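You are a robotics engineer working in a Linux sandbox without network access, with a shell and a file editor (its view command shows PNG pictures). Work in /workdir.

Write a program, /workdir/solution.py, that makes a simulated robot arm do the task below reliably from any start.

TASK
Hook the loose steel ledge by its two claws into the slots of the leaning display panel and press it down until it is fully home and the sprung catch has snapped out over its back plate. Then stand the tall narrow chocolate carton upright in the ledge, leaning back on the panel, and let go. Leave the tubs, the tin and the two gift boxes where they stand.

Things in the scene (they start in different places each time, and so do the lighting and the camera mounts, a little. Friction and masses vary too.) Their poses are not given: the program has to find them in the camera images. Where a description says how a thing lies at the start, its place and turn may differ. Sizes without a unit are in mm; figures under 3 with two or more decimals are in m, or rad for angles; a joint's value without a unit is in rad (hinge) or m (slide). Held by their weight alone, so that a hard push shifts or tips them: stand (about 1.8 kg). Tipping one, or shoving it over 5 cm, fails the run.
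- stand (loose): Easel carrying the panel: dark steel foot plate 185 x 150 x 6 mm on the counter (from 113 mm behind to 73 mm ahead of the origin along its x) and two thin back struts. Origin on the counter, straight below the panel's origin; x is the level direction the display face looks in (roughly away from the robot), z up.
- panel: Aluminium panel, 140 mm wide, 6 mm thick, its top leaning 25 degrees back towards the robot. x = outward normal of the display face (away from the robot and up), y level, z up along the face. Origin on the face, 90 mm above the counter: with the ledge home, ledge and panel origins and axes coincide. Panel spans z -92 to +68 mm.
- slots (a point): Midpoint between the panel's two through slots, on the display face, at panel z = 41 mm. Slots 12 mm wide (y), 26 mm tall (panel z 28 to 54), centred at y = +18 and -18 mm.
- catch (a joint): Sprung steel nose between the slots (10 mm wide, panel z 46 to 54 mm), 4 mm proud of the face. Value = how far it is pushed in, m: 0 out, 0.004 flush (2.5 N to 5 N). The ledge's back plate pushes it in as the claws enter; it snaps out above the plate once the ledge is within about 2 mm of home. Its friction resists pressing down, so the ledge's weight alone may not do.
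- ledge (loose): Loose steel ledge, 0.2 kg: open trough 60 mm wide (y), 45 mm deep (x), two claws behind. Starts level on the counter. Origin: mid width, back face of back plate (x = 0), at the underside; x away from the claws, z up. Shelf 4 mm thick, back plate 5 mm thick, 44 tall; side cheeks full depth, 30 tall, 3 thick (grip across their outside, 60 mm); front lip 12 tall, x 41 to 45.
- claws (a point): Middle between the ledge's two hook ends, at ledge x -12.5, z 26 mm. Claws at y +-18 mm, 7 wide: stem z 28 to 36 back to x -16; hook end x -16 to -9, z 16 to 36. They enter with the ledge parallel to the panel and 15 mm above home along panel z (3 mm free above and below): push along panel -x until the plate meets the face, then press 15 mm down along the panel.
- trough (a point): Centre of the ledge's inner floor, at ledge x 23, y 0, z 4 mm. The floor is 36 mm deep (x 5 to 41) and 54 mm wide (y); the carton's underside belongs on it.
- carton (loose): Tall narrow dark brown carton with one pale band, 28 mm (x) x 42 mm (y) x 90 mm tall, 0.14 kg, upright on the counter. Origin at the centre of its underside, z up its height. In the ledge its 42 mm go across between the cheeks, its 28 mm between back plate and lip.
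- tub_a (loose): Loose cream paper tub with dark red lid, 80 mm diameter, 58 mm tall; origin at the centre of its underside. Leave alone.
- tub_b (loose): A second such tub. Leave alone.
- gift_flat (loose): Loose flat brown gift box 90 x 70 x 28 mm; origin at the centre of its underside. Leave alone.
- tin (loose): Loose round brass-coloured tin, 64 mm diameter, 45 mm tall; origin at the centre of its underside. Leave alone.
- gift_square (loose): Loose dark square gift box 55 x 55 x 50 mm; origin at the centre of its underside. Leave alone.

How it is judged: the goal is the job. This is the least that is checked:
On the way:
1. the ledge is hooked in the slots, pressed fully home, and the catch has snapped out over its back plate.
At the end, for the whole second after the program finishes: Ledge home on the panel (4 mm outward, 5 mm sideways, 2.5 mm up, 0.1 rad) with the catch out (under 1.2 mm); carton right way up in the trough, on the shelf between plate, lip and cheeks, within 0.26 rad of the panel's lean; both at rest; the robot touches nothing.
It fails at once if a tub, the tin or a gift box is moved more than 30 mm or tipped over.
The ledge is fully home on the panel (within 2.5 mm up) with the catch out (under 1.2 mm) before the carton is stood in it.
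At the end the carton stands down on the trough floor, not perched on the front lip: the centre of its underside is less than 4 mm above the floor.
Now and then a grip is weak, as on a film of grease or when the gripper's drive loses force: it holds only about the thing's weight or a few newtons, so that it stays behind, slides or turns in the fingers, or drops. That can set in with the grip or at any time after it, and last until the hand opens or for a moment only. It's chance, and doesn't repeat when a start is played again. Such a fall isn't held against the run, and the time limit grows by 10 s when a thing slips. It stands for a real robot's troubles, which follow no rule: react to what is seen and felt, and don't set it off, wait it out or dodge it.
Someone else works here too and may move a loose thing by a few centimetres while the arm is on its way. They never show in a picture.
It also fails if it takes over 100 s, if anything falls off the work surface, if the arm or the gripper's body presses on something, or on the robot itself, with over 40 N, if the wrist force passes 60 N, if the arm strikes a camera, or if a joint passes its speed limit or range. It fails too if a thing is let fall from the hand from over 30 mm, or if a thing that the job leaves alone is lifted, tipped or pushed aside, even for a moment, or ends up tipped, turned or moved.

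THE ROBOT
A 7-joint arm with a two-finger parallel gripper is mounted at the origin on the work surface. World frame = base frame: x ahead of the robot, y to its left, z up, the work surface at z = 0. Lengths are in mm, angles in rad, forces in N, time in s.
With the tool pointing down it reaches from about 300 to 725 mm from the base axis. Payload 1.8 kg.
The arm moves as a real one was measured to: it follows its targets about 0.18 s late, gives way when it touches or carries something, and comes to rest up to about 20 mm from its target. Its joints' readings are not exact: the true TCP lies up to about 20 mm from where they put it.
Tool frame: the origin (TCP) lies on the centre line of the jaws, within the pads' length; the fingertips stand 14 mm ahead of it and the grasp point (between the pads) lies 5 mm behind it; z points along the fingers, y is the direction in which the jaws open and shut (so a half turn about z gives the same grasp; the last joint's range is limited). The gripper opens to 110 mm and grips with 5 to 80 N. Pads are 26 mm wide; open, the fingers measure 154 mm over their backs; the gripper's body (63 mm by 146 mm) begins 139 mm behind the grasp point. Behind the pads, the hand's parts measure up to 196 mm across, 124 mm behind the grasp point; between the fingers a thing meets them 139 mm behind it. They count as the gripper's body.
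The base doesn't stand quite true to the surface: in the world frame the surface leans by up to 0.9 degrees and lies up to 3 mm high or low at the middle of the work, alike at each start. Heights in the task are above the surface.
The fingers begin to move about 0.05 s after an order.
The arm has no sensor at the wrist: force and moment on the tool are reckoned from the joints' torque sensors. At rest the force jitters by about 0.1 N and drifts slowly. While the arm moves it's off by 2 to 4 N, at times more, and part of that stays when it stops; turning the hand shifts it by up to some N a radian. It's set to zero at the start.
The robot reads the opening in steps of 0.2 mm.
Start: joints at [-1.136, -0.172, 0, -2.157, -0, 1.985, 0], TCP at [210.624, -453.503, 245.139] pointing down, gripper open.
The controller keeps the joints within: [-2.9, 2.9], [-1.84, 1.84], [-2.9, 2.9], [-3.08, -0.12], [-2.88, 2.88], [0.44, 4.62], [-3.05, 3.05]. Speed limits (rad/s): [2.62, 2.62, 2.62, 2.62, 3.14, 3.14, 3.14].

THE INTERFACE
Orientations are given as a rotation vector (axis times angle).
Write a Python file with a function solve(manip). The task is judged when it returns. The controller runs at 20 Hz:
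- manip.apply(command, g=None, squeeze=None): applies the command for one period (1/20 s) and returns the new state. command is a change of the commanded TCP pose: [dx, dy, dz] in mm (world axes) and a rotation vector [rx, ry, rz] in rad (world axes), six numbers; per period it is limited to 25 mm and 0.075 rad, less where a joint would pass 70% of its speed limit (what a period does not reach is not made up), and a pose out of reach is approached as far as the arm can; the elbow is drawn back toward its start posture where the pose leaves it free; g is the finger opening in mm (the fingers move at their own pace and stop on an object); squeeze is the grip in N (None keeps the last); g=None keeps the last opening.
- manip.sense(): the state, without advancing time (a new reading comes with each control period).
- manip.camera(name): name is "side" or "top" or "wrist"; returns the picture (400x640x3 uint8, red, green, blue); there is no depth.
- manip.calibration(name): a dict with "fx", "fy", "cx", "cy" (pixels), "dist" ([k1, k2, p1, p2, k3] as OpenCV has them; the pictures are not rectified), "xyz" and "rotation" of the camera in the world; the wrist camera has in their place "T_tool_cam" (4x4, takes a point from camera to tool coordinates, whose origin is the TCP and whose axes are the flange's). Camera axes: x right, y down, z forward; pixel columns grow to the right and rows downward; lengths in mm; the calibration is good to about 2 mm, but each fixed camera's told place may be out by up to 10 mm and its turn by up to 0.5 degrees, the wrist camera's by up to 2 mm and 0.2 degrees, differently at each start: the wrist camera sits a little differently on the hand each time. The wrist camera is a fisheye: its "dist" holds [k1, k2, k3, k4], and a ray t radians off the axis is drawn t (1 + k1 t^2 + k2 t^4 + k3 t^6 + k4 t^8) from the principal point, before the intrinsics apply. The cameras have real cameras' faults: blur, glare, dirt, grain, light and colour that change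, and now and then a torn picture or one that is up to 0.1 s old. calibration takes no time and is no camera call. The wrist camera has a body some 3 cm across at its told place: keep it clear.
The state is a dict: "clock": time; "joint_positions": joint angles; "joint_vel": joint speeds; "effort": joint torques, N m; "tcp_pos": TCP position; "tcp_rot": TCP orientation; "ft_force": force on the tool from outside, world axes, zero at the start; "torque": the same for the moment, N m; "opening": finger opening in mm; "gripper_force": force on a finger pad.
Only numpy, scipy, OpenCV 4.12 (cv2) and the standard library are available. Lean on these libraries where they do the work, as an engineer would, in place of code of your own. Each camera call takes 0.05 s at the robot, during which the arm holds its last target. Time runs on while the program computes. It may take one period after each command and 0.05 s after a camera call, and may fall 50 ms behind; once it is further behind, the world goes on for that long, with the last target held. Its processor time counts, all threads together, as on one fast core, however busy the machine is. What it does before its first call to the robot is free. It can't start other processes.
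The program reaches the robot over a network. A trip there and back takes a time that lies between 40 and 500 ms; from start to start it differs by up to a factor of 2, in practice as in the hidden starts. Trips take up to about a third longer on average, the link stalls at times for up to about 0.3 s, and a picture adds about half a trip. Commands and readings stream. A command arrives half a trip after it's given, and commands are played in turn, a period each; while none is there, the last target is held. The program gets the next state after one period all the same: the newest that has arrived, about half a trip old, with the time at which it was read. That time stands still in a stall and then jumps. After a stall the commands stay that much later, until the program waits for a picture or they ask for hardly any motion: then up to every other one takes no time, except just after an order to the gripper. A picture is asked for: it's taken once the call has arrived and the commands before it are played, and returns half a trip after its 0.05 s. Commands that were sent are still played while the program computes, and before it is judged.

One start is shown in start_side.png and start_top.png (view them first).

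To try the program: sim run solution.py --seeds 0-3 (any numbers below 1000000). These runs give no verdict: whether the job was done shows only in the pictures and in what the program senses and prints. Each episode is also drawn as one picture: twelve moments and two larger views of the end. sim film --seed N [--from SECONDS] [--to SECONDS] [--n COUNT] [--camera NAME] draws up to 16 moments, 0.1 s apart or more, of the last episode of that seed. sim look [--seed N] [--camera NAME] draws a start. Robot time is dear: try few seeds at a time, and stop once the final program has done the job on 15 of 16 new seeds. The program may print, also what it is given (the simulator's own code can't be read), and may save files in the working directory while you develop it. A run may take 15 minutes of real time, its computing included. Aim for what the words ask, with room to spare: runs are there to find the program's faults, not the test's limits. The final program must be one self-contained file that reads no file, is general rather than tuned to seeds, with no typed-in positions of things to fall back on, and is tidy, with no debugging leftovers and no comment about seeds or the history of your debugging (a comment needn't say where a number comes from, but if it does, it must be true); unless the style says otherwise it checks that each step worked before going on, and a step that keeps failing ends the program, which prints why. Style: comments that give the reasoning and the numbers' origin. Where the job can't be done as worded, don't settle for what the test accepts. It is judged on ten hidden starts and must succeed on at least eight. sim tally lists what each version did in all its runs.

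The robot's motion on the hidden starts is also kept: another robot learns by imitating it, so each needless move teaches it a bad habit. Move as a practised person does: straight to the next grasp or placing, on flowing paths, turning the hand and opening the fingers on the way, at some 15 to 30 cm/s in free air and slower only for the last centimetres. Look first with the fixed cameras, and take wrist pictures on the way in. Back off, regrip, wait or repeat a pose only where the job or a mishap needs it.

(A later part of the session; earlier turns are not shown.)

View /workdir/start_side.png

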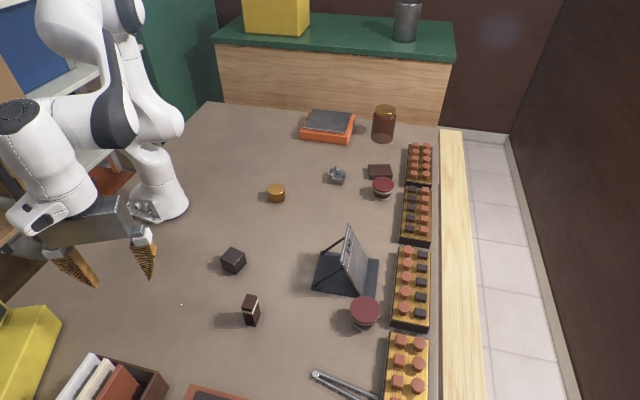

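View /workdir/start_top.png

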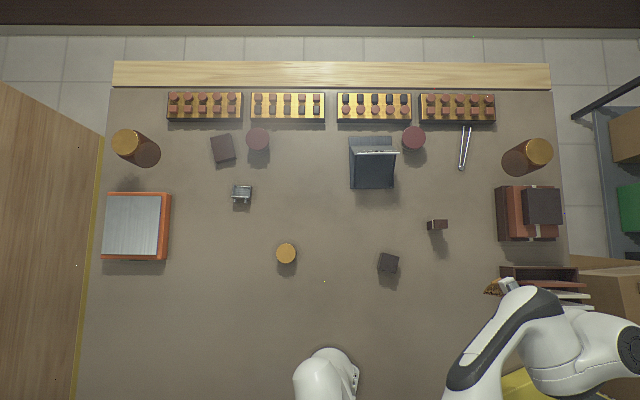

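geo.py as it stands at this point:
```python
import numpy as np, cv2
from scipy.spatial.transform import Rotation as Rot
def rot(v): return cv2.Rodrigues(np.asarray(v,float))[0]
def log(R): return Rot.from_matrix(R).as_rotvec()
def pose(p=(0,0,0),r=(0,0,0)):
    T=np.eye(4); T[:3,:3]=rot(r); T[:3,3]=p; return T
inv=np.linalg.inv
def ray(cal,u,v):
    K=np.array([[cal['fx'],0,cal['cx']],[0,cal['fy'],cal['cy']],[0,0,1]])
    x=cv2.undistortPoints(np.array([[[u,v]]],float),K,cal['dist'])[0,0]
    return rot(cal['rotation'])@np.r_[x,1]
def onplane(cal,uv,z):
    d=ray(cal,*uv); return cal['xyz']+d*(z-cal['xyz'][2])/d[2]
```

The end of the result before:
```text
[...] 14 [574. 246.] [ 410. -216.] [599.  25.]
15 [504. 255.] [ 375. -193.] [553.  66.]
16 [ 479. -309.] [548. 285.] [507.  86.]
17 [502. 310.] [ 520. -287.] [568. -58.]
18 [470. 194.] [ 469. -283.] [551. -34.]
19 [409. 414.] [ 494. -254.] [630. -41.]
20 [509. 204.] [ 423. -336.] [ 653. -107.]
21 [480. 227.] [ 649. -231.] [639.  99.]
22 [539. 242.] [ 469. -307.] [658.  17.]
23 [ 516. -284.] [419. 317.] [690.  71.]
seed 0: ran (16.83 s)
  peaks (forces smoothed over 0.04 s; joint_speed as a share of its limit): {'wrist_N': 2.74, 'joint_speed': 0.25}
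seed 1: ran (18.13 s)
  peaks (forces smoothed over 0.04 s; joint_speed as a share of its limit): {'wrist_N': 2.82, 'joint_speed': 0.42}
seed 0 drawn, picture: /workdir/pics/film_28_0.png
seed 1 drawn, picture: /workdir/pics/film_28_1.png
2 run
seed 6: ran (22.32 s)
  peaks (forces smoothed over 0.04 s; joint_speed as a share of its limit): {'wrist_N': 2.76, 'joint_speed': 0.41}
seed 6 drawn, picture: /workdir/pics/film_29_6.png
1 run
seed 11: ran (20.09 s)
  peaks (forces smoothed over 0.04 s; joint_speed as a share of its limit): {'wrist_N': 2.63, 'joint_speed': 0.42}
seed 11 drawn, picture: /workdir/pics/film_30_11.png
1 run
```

```bash
cd /workdir; python3 - <<'E'
from geo import *
import pickle
np.set_printoptions(precision=2,suppress=True,linewidth=200)
for k,ss in enumerate([(0,1),(6,11)]):
    T=[]
    for s in ss:
        LOG,P,cal=pickle.load(open(f'd/p1_{s}.pkl','rb'))
        T+=[p[1][...,::-1] for p in P]+[np.zeros((400,640,3),np.uint8)]
    cv2.imwrite(f'm{k}.png',np.vstack([np.hstack(T[i:i+3]) for i in range(0,18,3)]))
LOG,P,cal=pickle.load(open(f'd/p1_1.pkl','rb'))
for q,R,st in LOG[::3]:
    print('%.2f'%st['clock'],q,st['tcp_pos']-q,np.degrees(log(rot(st['tcp_rot'])@R.T)),st['ft_force'],st['opening'])
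E
```

View /workdir/m0.png

View /workdir/m1.png

View /workdir/pics/film_28_1.png

```text
0.00 [ 211.18 -453.3   245.06] [-0.7   0.09 -3.97] [0.4  0.19 0.04] [0. 0. 0.] 110.592
0.16 [ 219.53 -450.27  243.85] [-9.05 -2.94 -2.77] [0.4  0.18 0.58] [-0.27  0.09  0.09] 98.928
0.30 [ 237.47 -443.76  241.27] [-26.54  -9.24  -0.18] [0.4  0.19 1.81] [-0.25  1.58  0.22] 85.752
0.46 [ 264.05 -434.11  237.43] [-46.92 -15.82   3.04] [0.42 0.3  3.47] [-1.35 -0.13  0.34] 85.104
0.62 [ 297.87 -421.84  232.56] [-62.66 -18.79   5.16] [0.55 0.62 4.49] [-0.24 -0.49 -0.18] 85.104
0.76 [ 337.17 -407.58  226.89] [-75.78 -21.54   6.44] [0.4  0.85 5.45] [-1.03  0.58 -1.81] 85.104
0.90 [ 379.86 -392.08  220.73] [-85.85 -23.69   7.71] [0.2  0.97 6.19] [-0.66  1.44  1.29] 85.104
1.05 [ 423.71 -376.17  214.41] [-90.17 -24.08   8.78] [0.07 0.89 6.5 ] [-1.03 -0.54 -0.53] 85.104
1.21 [ 466.4  -360.68  208.25] [-87.33 -21.27   9.01] [0.19 0.57 6.28] [-1.27 -0.17  0.54] 85.104
1.36 [ 505.69 -346.42  202.58] [-82.62 -17.39   8.81] [0.51 0.21 5.93] [-2.27  1.38  1.02] 85.104
1.47 [ 539.52 -334.14  197.71] [-85.97 -18.43   9.37] [0.49 0.11 6.15] [ 0.24 -0.5  -0.24] 85.104
1.66 [ 566.1  -324.5   193.87] [-62.28 -11.85   5.18] [ 0.26 -0.23  4.79] [-0.94  0.39 -1.38] 85.104
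1.81 [ 584.03 -317.99  191.28] [-45.44  -8.69   1.83] [ 0.05 -0.72  3.89] [-2.43  0.4  -0.21] 85.104
1.96 [ 592.38 -314.96  190.08] [-25.63  -2.59  -2.12] [ 0.12 -1.01  2.86] [-1.61  1.09  0.3 ] 85.104
2.11 [ 592.94 -314.75  190.  ] [-7.51  3.46 -5.65] [ 0.32 -1.04  1.84] [ 0.16 -0.36  1.11] 85.104
2.26 [ 592.94 -314.75  190.  ] [ 1.47  4.55 -7.61] [ 0.37 -1.    1.38] [-0.04  2.52 -0.39] 85.104
2.41 [ 592.94 -314.75  190.  ] [ 2.6   1.79 -7.82] [ 0.21 -0.89  1.2 ] [-1.37  3.48 -0.81] 85.104
2.56 [ 592.94 -314.75  190.  ] [ 1.71 -0.86 -7.07] [-0.01 -0.78  1.02] [-1.24  1.9  -0.35] 85.104
2.92 [ 592.94 -314.75  184.64] [ 1.4  -2.22 -1.76] [-0.41 -0.56  1.01] [-2.13  2.14 -1.18] 85.104
3.08 [ 592.94 -314.75  160.35] [ 1.32 -2.31 22.41] [-0.45 -0.53  1.01] [-2.26  2.28  0.31] 85.104
3.23 [ 592.94 -314.75  130.  ] [-0.11 -2.56 48.08] [-0.37 -0.11  0.96] [0.09 1.62 2.26] 85.104
3.38 [ 592.94 -314.75  111.36] [-1.2  -2.16 46.73] [-0.12  0.41  0.97] [-0.16  0.29  1.74] 85.104
3.53 [ 592.94 -314.75  110.  ] [-0.94 -1.72 16.28] [0.12 0.63 1.  ] [-0.08  0.93 -1.73] 85.104
3.67 [ 592.94 -314.75  110.  ] [-1.82 -1.22 -5.04] [0.35 0.99 1.  ] [-1.68  0.73 -2.09] 85.104
3.83 [ 592.94 -314.75  110.  ] [ -2.24  -1.65 -10.12] [0.32 1.18 0.99] [-1.04  2.6  -1.66] 85.104
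3.98 [ 592.94 -314.75  110.  ] [-1.73 -2.06 -9.67] [0.18 1.13 0.98] [-1.39  1.51  1.06] 85.104
4.33 [ 592.94 -314.75  107.66] [-1.63 -2.   -7.61] [0.12 1.16 0.82] [-1.96  1.8  -0.08] 85.104
4.49 [ 592.94 -314.75   97.03] [-1.6  -2.02  3.  ] [0.12 1.15 0.8 ] [-1.9   1.33 -0.54] 85.104
4.64 [ 592.94 -314.75   83.75] [-1.25 -2.56 16.09] [0.04 1.07 0.72] [-1.91  0.37  1.41] 85.104
4.79 [ 592.94 -314.75   75.6 ] [-1.13 -2.7  19.19] [-0.1   0.89  0.68] [0.6  0.97 1.91] 85.104
4.92 [ 592.94 -314.75   75.  ] [-1.75 -2.19  9.17] [-0.1   0.89  0.67] [-1.21 -0.3  -0.07] 85.104
5.08 [ 592.94 -314.75   75.  ] [-2.49 -1.72 -2.5 ] [0.   1.07 0.63] [-1.32  1.25  0.39] 85.104
5.22 [ 592.94 -314.75   75.  ] [-2.63 -1.73 -5.71] [0.05 1.14 0.56] [-0.01  1.96  1.91] 85.104
5.38 [ 592.94 -314.75   75.  ] [-2.32 -1.77 -5.71] [0.03 1.1  0.49] [-0.64  1.48  2.17] 85.104
5.74 [ 592.94 -314.75   83.37] [ -2.23  -1.65 -14.19] [0.01 1.11 0.38] [-1.7   0.75  2.48] 85.104
5.87 [ 592.94 -314.75  121.32] [ -2.21  -1.62 -52.13] [0.01 1.11 0.37] [-1.7   0.36  2.16] 85.104
6.03 [ 592.94 -314.75  168.75] [  1.23  -3.44 -92.  ] [-0.27  0.54  0.29] [-0.53  0.13 -1.16] 85.104
6.17 [ 592.94 -314.75  197.87] [  4.02  -5.38 -92.61] [-0.45  0.34  0.14] [-0.92  0.81 -3.35] 85.104
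6.33 [ 593.58 -312.91  200.14] [  4.33  -8.18 -42.85] [-0.5   0.15 -0.71] [-0.73 -0.48 -0.36] 85.104
6.48 [ 596.89 -303.34  200.89] [  0.88 -17.33  -6.04] [-0.09 -0.48 -4.12] [ 0.53 -0.62  1.34] 65.664
6.63 [ 602.85 -286.13  202.24] [ -3.73 -30.99   0.08] [ 1.21 -0.58 -9.07] [ 0.27 -0.14  0.36] 60.263999999999996
6.78 [ 611.14 -262.21  204.12] [ -8.84 -42.52  -5.49] [  3.29   0.4  -13.94] [-0.42 -0.06  0.36] 60.047999999999995
6.92 [ 621.28 -232.92  206.42] [-11.86 -54.49 -10.96] [  4.68   1.95 -18.47] [ 1.65 -0.43 -0.3 ] 60.047999999999995
7.08 [ 632.73 -199.86  209.01] [ -8.92 -61.04 -14.35] [  5.08   3.02 -21.14] [ 0.19 -0.37 -0.27] 60.047999999999995
7.23 [ 644.85 -164.87  211.75] [ -6.81 -63.89 -14.65] [  5.05   4.01 -22.99] [1.17 1.21 0.26] 60.047999999999995
7.39 [ 656.97 -129.89  214.5 ] [ -4.92 -60.71 -13.23] [  4.48   4.72 -22.91] [ 0.79  2.12 -0.22] 60.047999999999995
7.53 [668.42 -96.83 217.09] [ -5.28 -58.9  -12.26] [  3.7    5.34 -22.83] [ 1.58  3.33 -1.22] 60.047999999999995
7.68 [678.56 -67.53 219.38] [ -5.55 -55.25 -11.38] [  1.97   5.33 -20.82] [1.51 2.89 1.6 ] 60.047999999999995
7.84 [686.85 -43.62 221.26] [ -5.08 -45.01 -11.07] [  0.96   4.81 -17.13] [1.13 5.29 0.21] 60.047999999999995
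7.98 [692.81 -26.4  222.61] [ -4.6  -35.95 -10.76] [  0.48   4.2  -13.74] [1.12 4.12 2.57] 60.047999999999995
8.13 [696.12 -16.84 223.36] [ -2.29 -23.91 -10.08] [ 0.28  3.2  -9.08] [1.59 5.65 1.86] 60.047999999999995
8.28 [696.76 -14.99 223.5 ] [  0.8  -11.2   -8.91] [ 0.27  2.11 -4.16] [0.01 3.56 2.46] 60.047999999999995
8.43 [696.76 -14.99 223.5 ] [ 2.56 -3.81 -7.64] [ 0.23  1.46 -1.27] [ 0.05  4.61 -1.15] 60.047999999999995
8.58 [696.76 -14.99 223.5 ] [ 2.98 -1.22 -7.33] [ 0.16  1.3  -0.46] [-0.35  4.18  1.04] 60.047999999999995
8.73 [696.76 -14.99 223.5 ] [ 3.04 -0.61 -7.47] [ 0.11  1.29 -0.3 ] [-0.46  4.58  1.38] 60.047999999999995
9.06 [696.91 -14.96 222.17] [ 2.9  -1.08 -6.61] [ 0.06  1.3  -0.28] [-0.48  5.11  1.58] 60.047999999999995
9.22 [698.95 -14.45 203.87] [ 0.9  -1.52 11.63] [ 0.05  1.29 -0.28] [-0.26  4.62  2.18] 60.047999999999995
9.37 [702.28 -13.62 174.07] [-2.45 -2.47 39.55] [ 0.01  1.12 -0.3 ] [-0.02  4.33  3.  ] 60.047999999999995
9.51 [704.94 -12.95 150.23] [-5.39 -2.71 50.92] [-0.08  0.83 -0.34] [-0.36  6.92  5.17] 60.047999999999995
9.67 [705.53 -12.81 144.96] [-4.94 -1.46 27.36] [-0.07  0.81 -0.31] [0.72 5.38 1.58] 60.047999999999995
9.82 [705.53 -12.81 144.96] [-3.36 -0.37 -0.42] [ 0.03  1.16 -0.25] [0.94 6.24 0.99] 60.047999999999995
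9.95 [705.53 -12.81 144.96] [ -2.88  -0.43 -12.08] [ 0.08  1.41 -0.24] [ 0.84  4.3  -0.02] 60.047999999999995
10.12 [705.53 -12.81 144.96] [ -2.25  -0.78 -12.3 ] [ 0.07  1.32 -0.26] [0.35 5.33 2.05] 60.047999999999995
10.44 [705.53 -12.81 144.96] [ -1.87  -0.48 -12.17] [ 0.12  1.05 -0.26] [1.53 4.68 2.24] 60.047999999999995
10.59 [705.53 -12.81 144.96] [ -1.87  -0.48 -12.2 ] [ 0.87 -2.01 -0.28] [1.69 5.14 2.17] 60.047999999999995
10.75 [705.53 -12.81 144.96] [ -0.91  -0.76 -10.8 ] [ 1.92 -6.94 -0.16] [0.39 4.1  0.66] 60.047999999999995
10.91 [705.53 -12.81 144.96] [-7.01  0.32 -8.41] [ 2.07 -7.45  0.7 ] [-0.93  5.45 -1.18] 60.047999999999995
11.05 [705.53 -12.81 144.96] [-9.32  1.95 -2.57] [ 1.4  -4.27  0.88] [1.64 5.66 0.89] 60.047999999999995
11.20 [705.53 -12.81 144.96] [-5.67  3.41  0.9 ] [ 0.81 -1.63  0.94] [-0.4   4.36  1.22] 60.047999999999995
11.35 [705.53 -12.81 144.96] [-0.4   3.38 -1.84] [ 0.71 -1.06  0.97] [1.79 6.3  0.42] 60.047999999999995
11.50 [705.53 -12.81 144.96] [ 0.74  2.1  -5.93] [ 0.69 -0.83  0.88] [1.83 5.28 1.97] 60.047999999999995
11.85 [705.24 -12.88 146.61] [ 1.59  1.5  -7.69] [ 0.57 -0.81  0.86] [0.27 4.44 0.59] 60.047999999999995
12.00 [701.29 -13.87 169.13] [  5.63   2.61 -30.05] [ 0.56 -0.81  0.88] [ 0.94  4.32 -0.14] 60.047999999999995
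12.14 [694.85 -15.47 205.81] [ 12.2    3.99 -64.61] [ 0.56 -0.65  0.89] [ 0.92  5.41 -0.98] 60.047999999999995
12.30 [689.7  -16.76 235.15] [ 17.27   4.08 -77.91] [ 0.55 -0.29  0.92] [ 2.59  5.24 -0.41] 60.047999999999995
12.44 [688.32 -16.51 241.57] [ 15.92   1.73 -51.86] [ 0.44 -0.26  0.99] [ 1.14  5.44 -0.41] 60.047999999999995
12.60 [684.75  -8.66 240.75] [ 14.15  -8.12 -13.7 ] [ 0.29 -0.9   1.3 ] [0.09 5.73 2.02] 65.016
12.73 [677.08   8.24 238.97] [ 18.47 -24.82   2.16] [ 0.33 -1.66  1.88] [0.64 5.43 2.61] 69.768
12.89 [665.66  33.39 236.32] [ 27.8  -42.02   3.5 ] [ 0.71 -2.03  2.39] [3.34 3.74 0.43] 69.984
13.05 [651.04  65.58 232.93] [ 37.28 -55.15  -0.08] [ 1.03 -2.07  2.82] [1.59 5.41 0.73] 69.984
13.21 [633.93 103.27 228.96] [ 45.33 -63.66  -2.39] [ 1.13 -2.16  3.15] [2.61 4.06 2.43] 69.984
13.35 [615.14 144.66 224.6 ] [ 51.43 -71.15  -1.41] [ 1.24 -2.5   3.53] [2.59 4.52 1.94] 69.984
13.50 [595.57 187.76 220.05] [ 52.52 -73.27   0.26] [ 1.32 -2.6   3.75] [2.33 5.44 1.84] 69.984
13.65 [576.15 230.52 215.55] [ 50.61 -72.39   1.38] [ 1.34 -2.56  3.83] [ 3.12  5.38 -0.16] 69.984
13.79 [557.82 270.89 211.3 ] [ 47.93 -71.     1.73] [ 1.33 -2.49  3.85] [ 3.89  6.15 -0.5 ] 69.984
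13.95 [541.45 306.94 207.5 ] [ 39.57 -62.73   2.43] [ 1.25 -2.25  3.56] [1.64 5.65 0.81] 69.984
14.10 [527.83 336.94 204.34] [ 29.79 -55.02   2.71] [ 1.17 -2.11  3.23] [ 1.51  3.36 -0.31] 69.984
14.25 [517.61 359.45 201.97] [ 19.48 -44.94   0.69] [ 1.04 -1.77  2.81] [1.02 3.13 1.63] 69.984
14.40 [511.27 373.41 200.5 ] [ 11.48 -31.3   -1.39] [ 0.99 -1.32  2.3 ] [1.53 5.94 0.68] 69.984
14.55 [509.13 378.13 200.  ] [  4.68 -15.13  -3.77] [ 0.97 -0.81  1.73] [ 1.98  4.87 -0.43] 69.984
14.71 [509.13 378.13 200.  ] [-0.33 -1.35 -5.98] [ 0.97 -0.38  1.32] [3.64 4.98 1.02] 69.984
14.85 [509.13 378.13 200.  ] [-1.02  2.92 -6.9 ] [ 0.95 -0.25  1.23] [2.17 6.17 0.01] 69.984
14.99 [509.13 378.13 200.  ] [ 0.69  1.58 -6.86] [ 0.83 -0.31  1.07] [2.47 3.48 0.01] 69.984
15.14 [509.13 378.13 200.  ] [ 2.27 -0.11 -6.58] [ 0.7  -0.41  0.9 ] [1.04 3.35 1.21] 69.984
15.50 [509.13 378.13 190.48] [ 2.69 -0.37  2.79] [ 0.47 -0.57  0.92] [ 2.18  4.49 -0.71] 69.984
15.65 [509.13 378.13 167.5 ] [ 2.75 -0.68 25.14] [ 0.4  -0.55  0.9 ] [ 1.2   4.66 -0.56] 69.984
15.80 [509.13 378.13 144.52] [ 2.06 -1.6  43.25] [ 0.11 -0.22  0.88] [1.72 5.2  1.34] 69.984
15.96 [509.13 378.13 135.  ] [ 1.12 -2.31 37.79] [-0.23  0.32  0.87] [1.64 6.21 1.95] 69.984
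16.10 [509.13 378.13 135.  ] [ 1.15 -1.8  14.84] [-0.28  0.55  0.87] [2.01 4.55 1.14] 69.984
16.25 [509.13 378.13 135.  ] [ 0.22 -2.21 -4.26] [-0.49  0.96  0.87] [ 1.02  5.94 -0.81] 69.984
16.40 [509.13 378.13 135.  ] [ 0.36 -2.58 -8.4 ] [-0.65  1.03  0.86] [1.43 3.61 1.04] 69.984
16.55 [509.13 378.13 135.  ] [ 0.94 -2.45 -8.33] [-0.68  0.9   0.87] [1.48 5.19 1.11] 69.984
```

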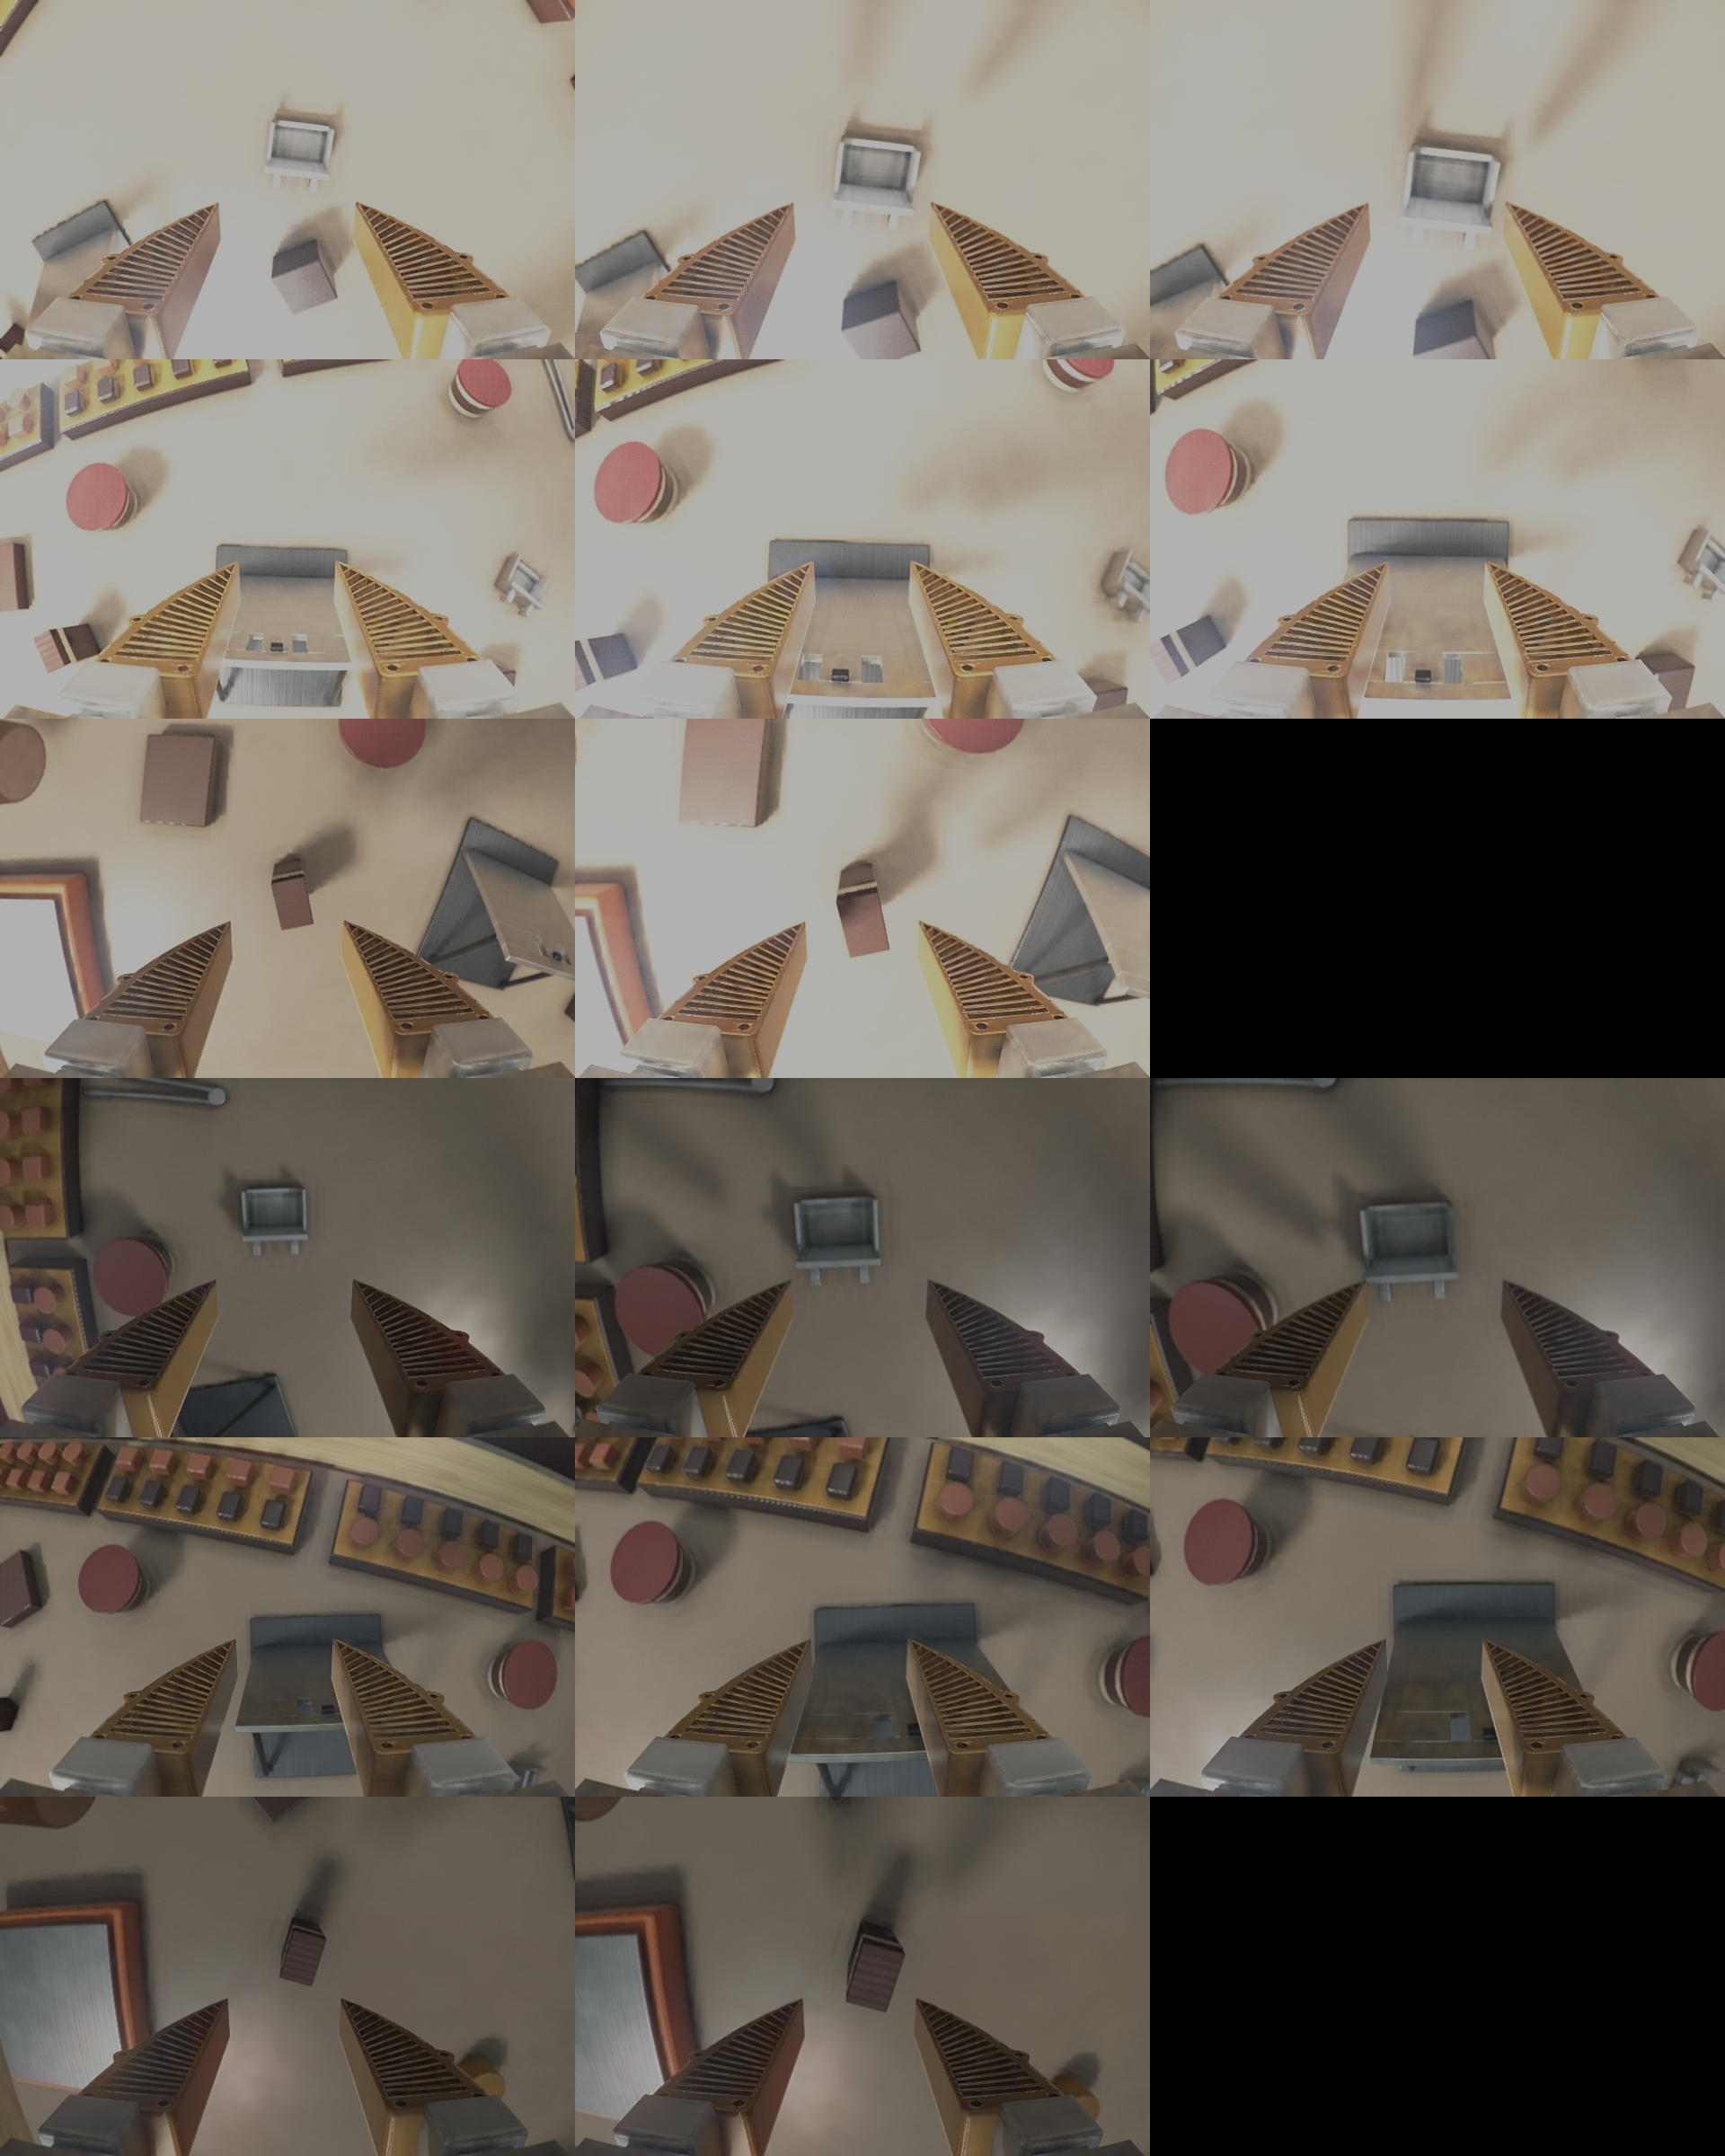

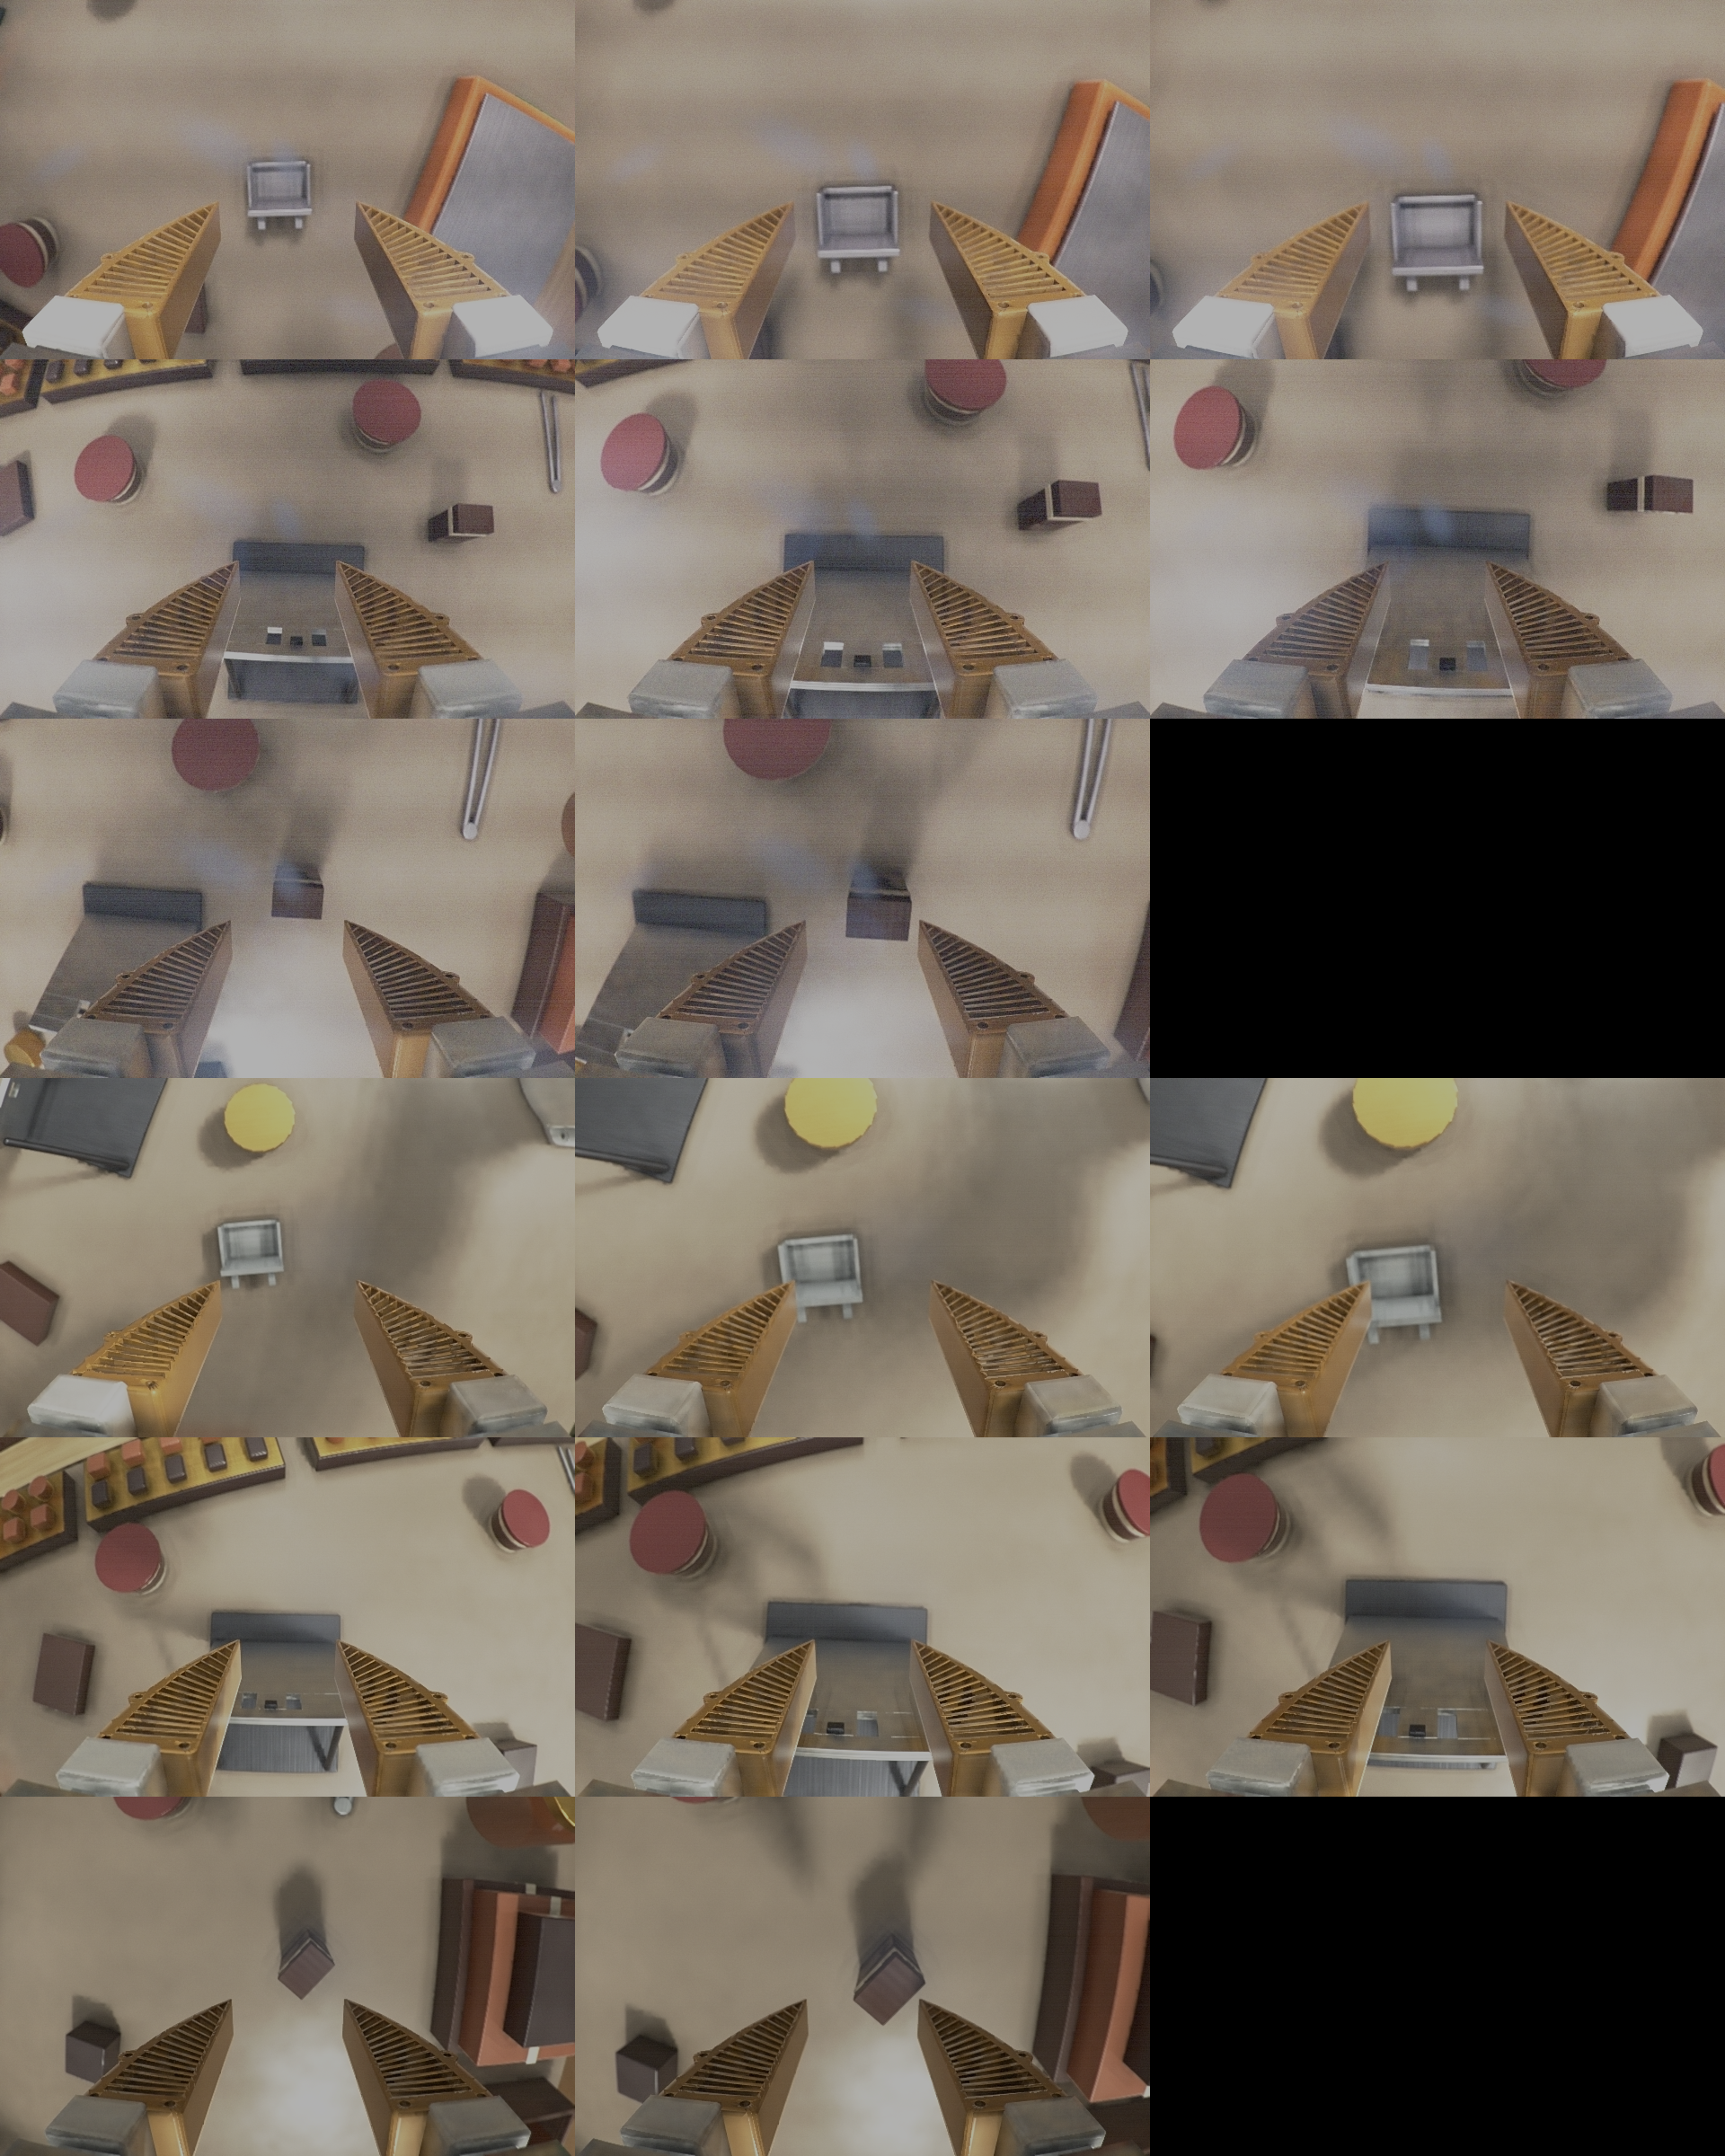

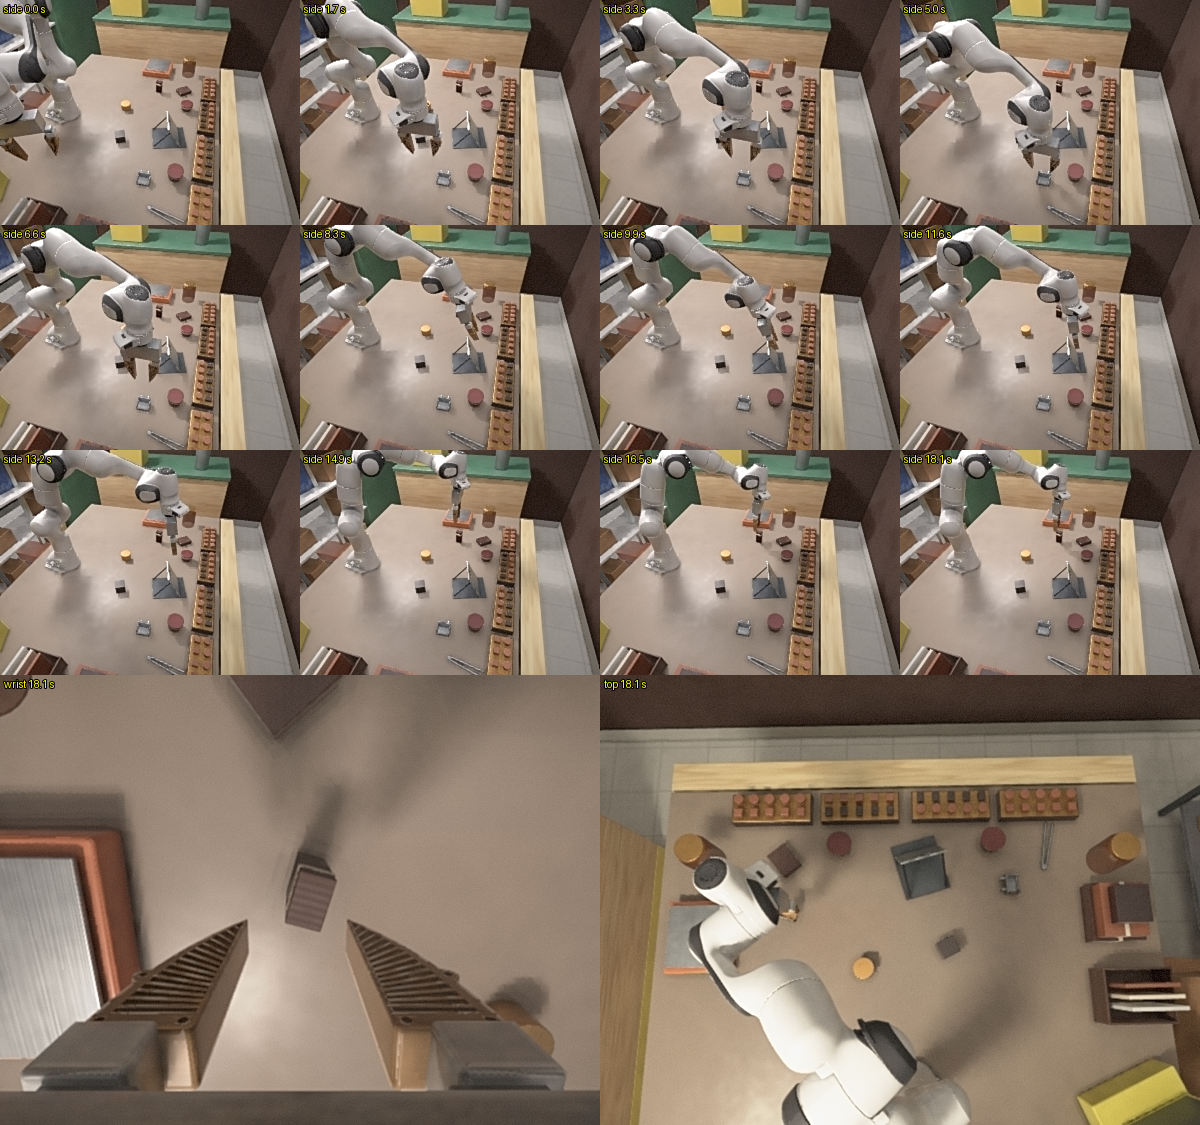

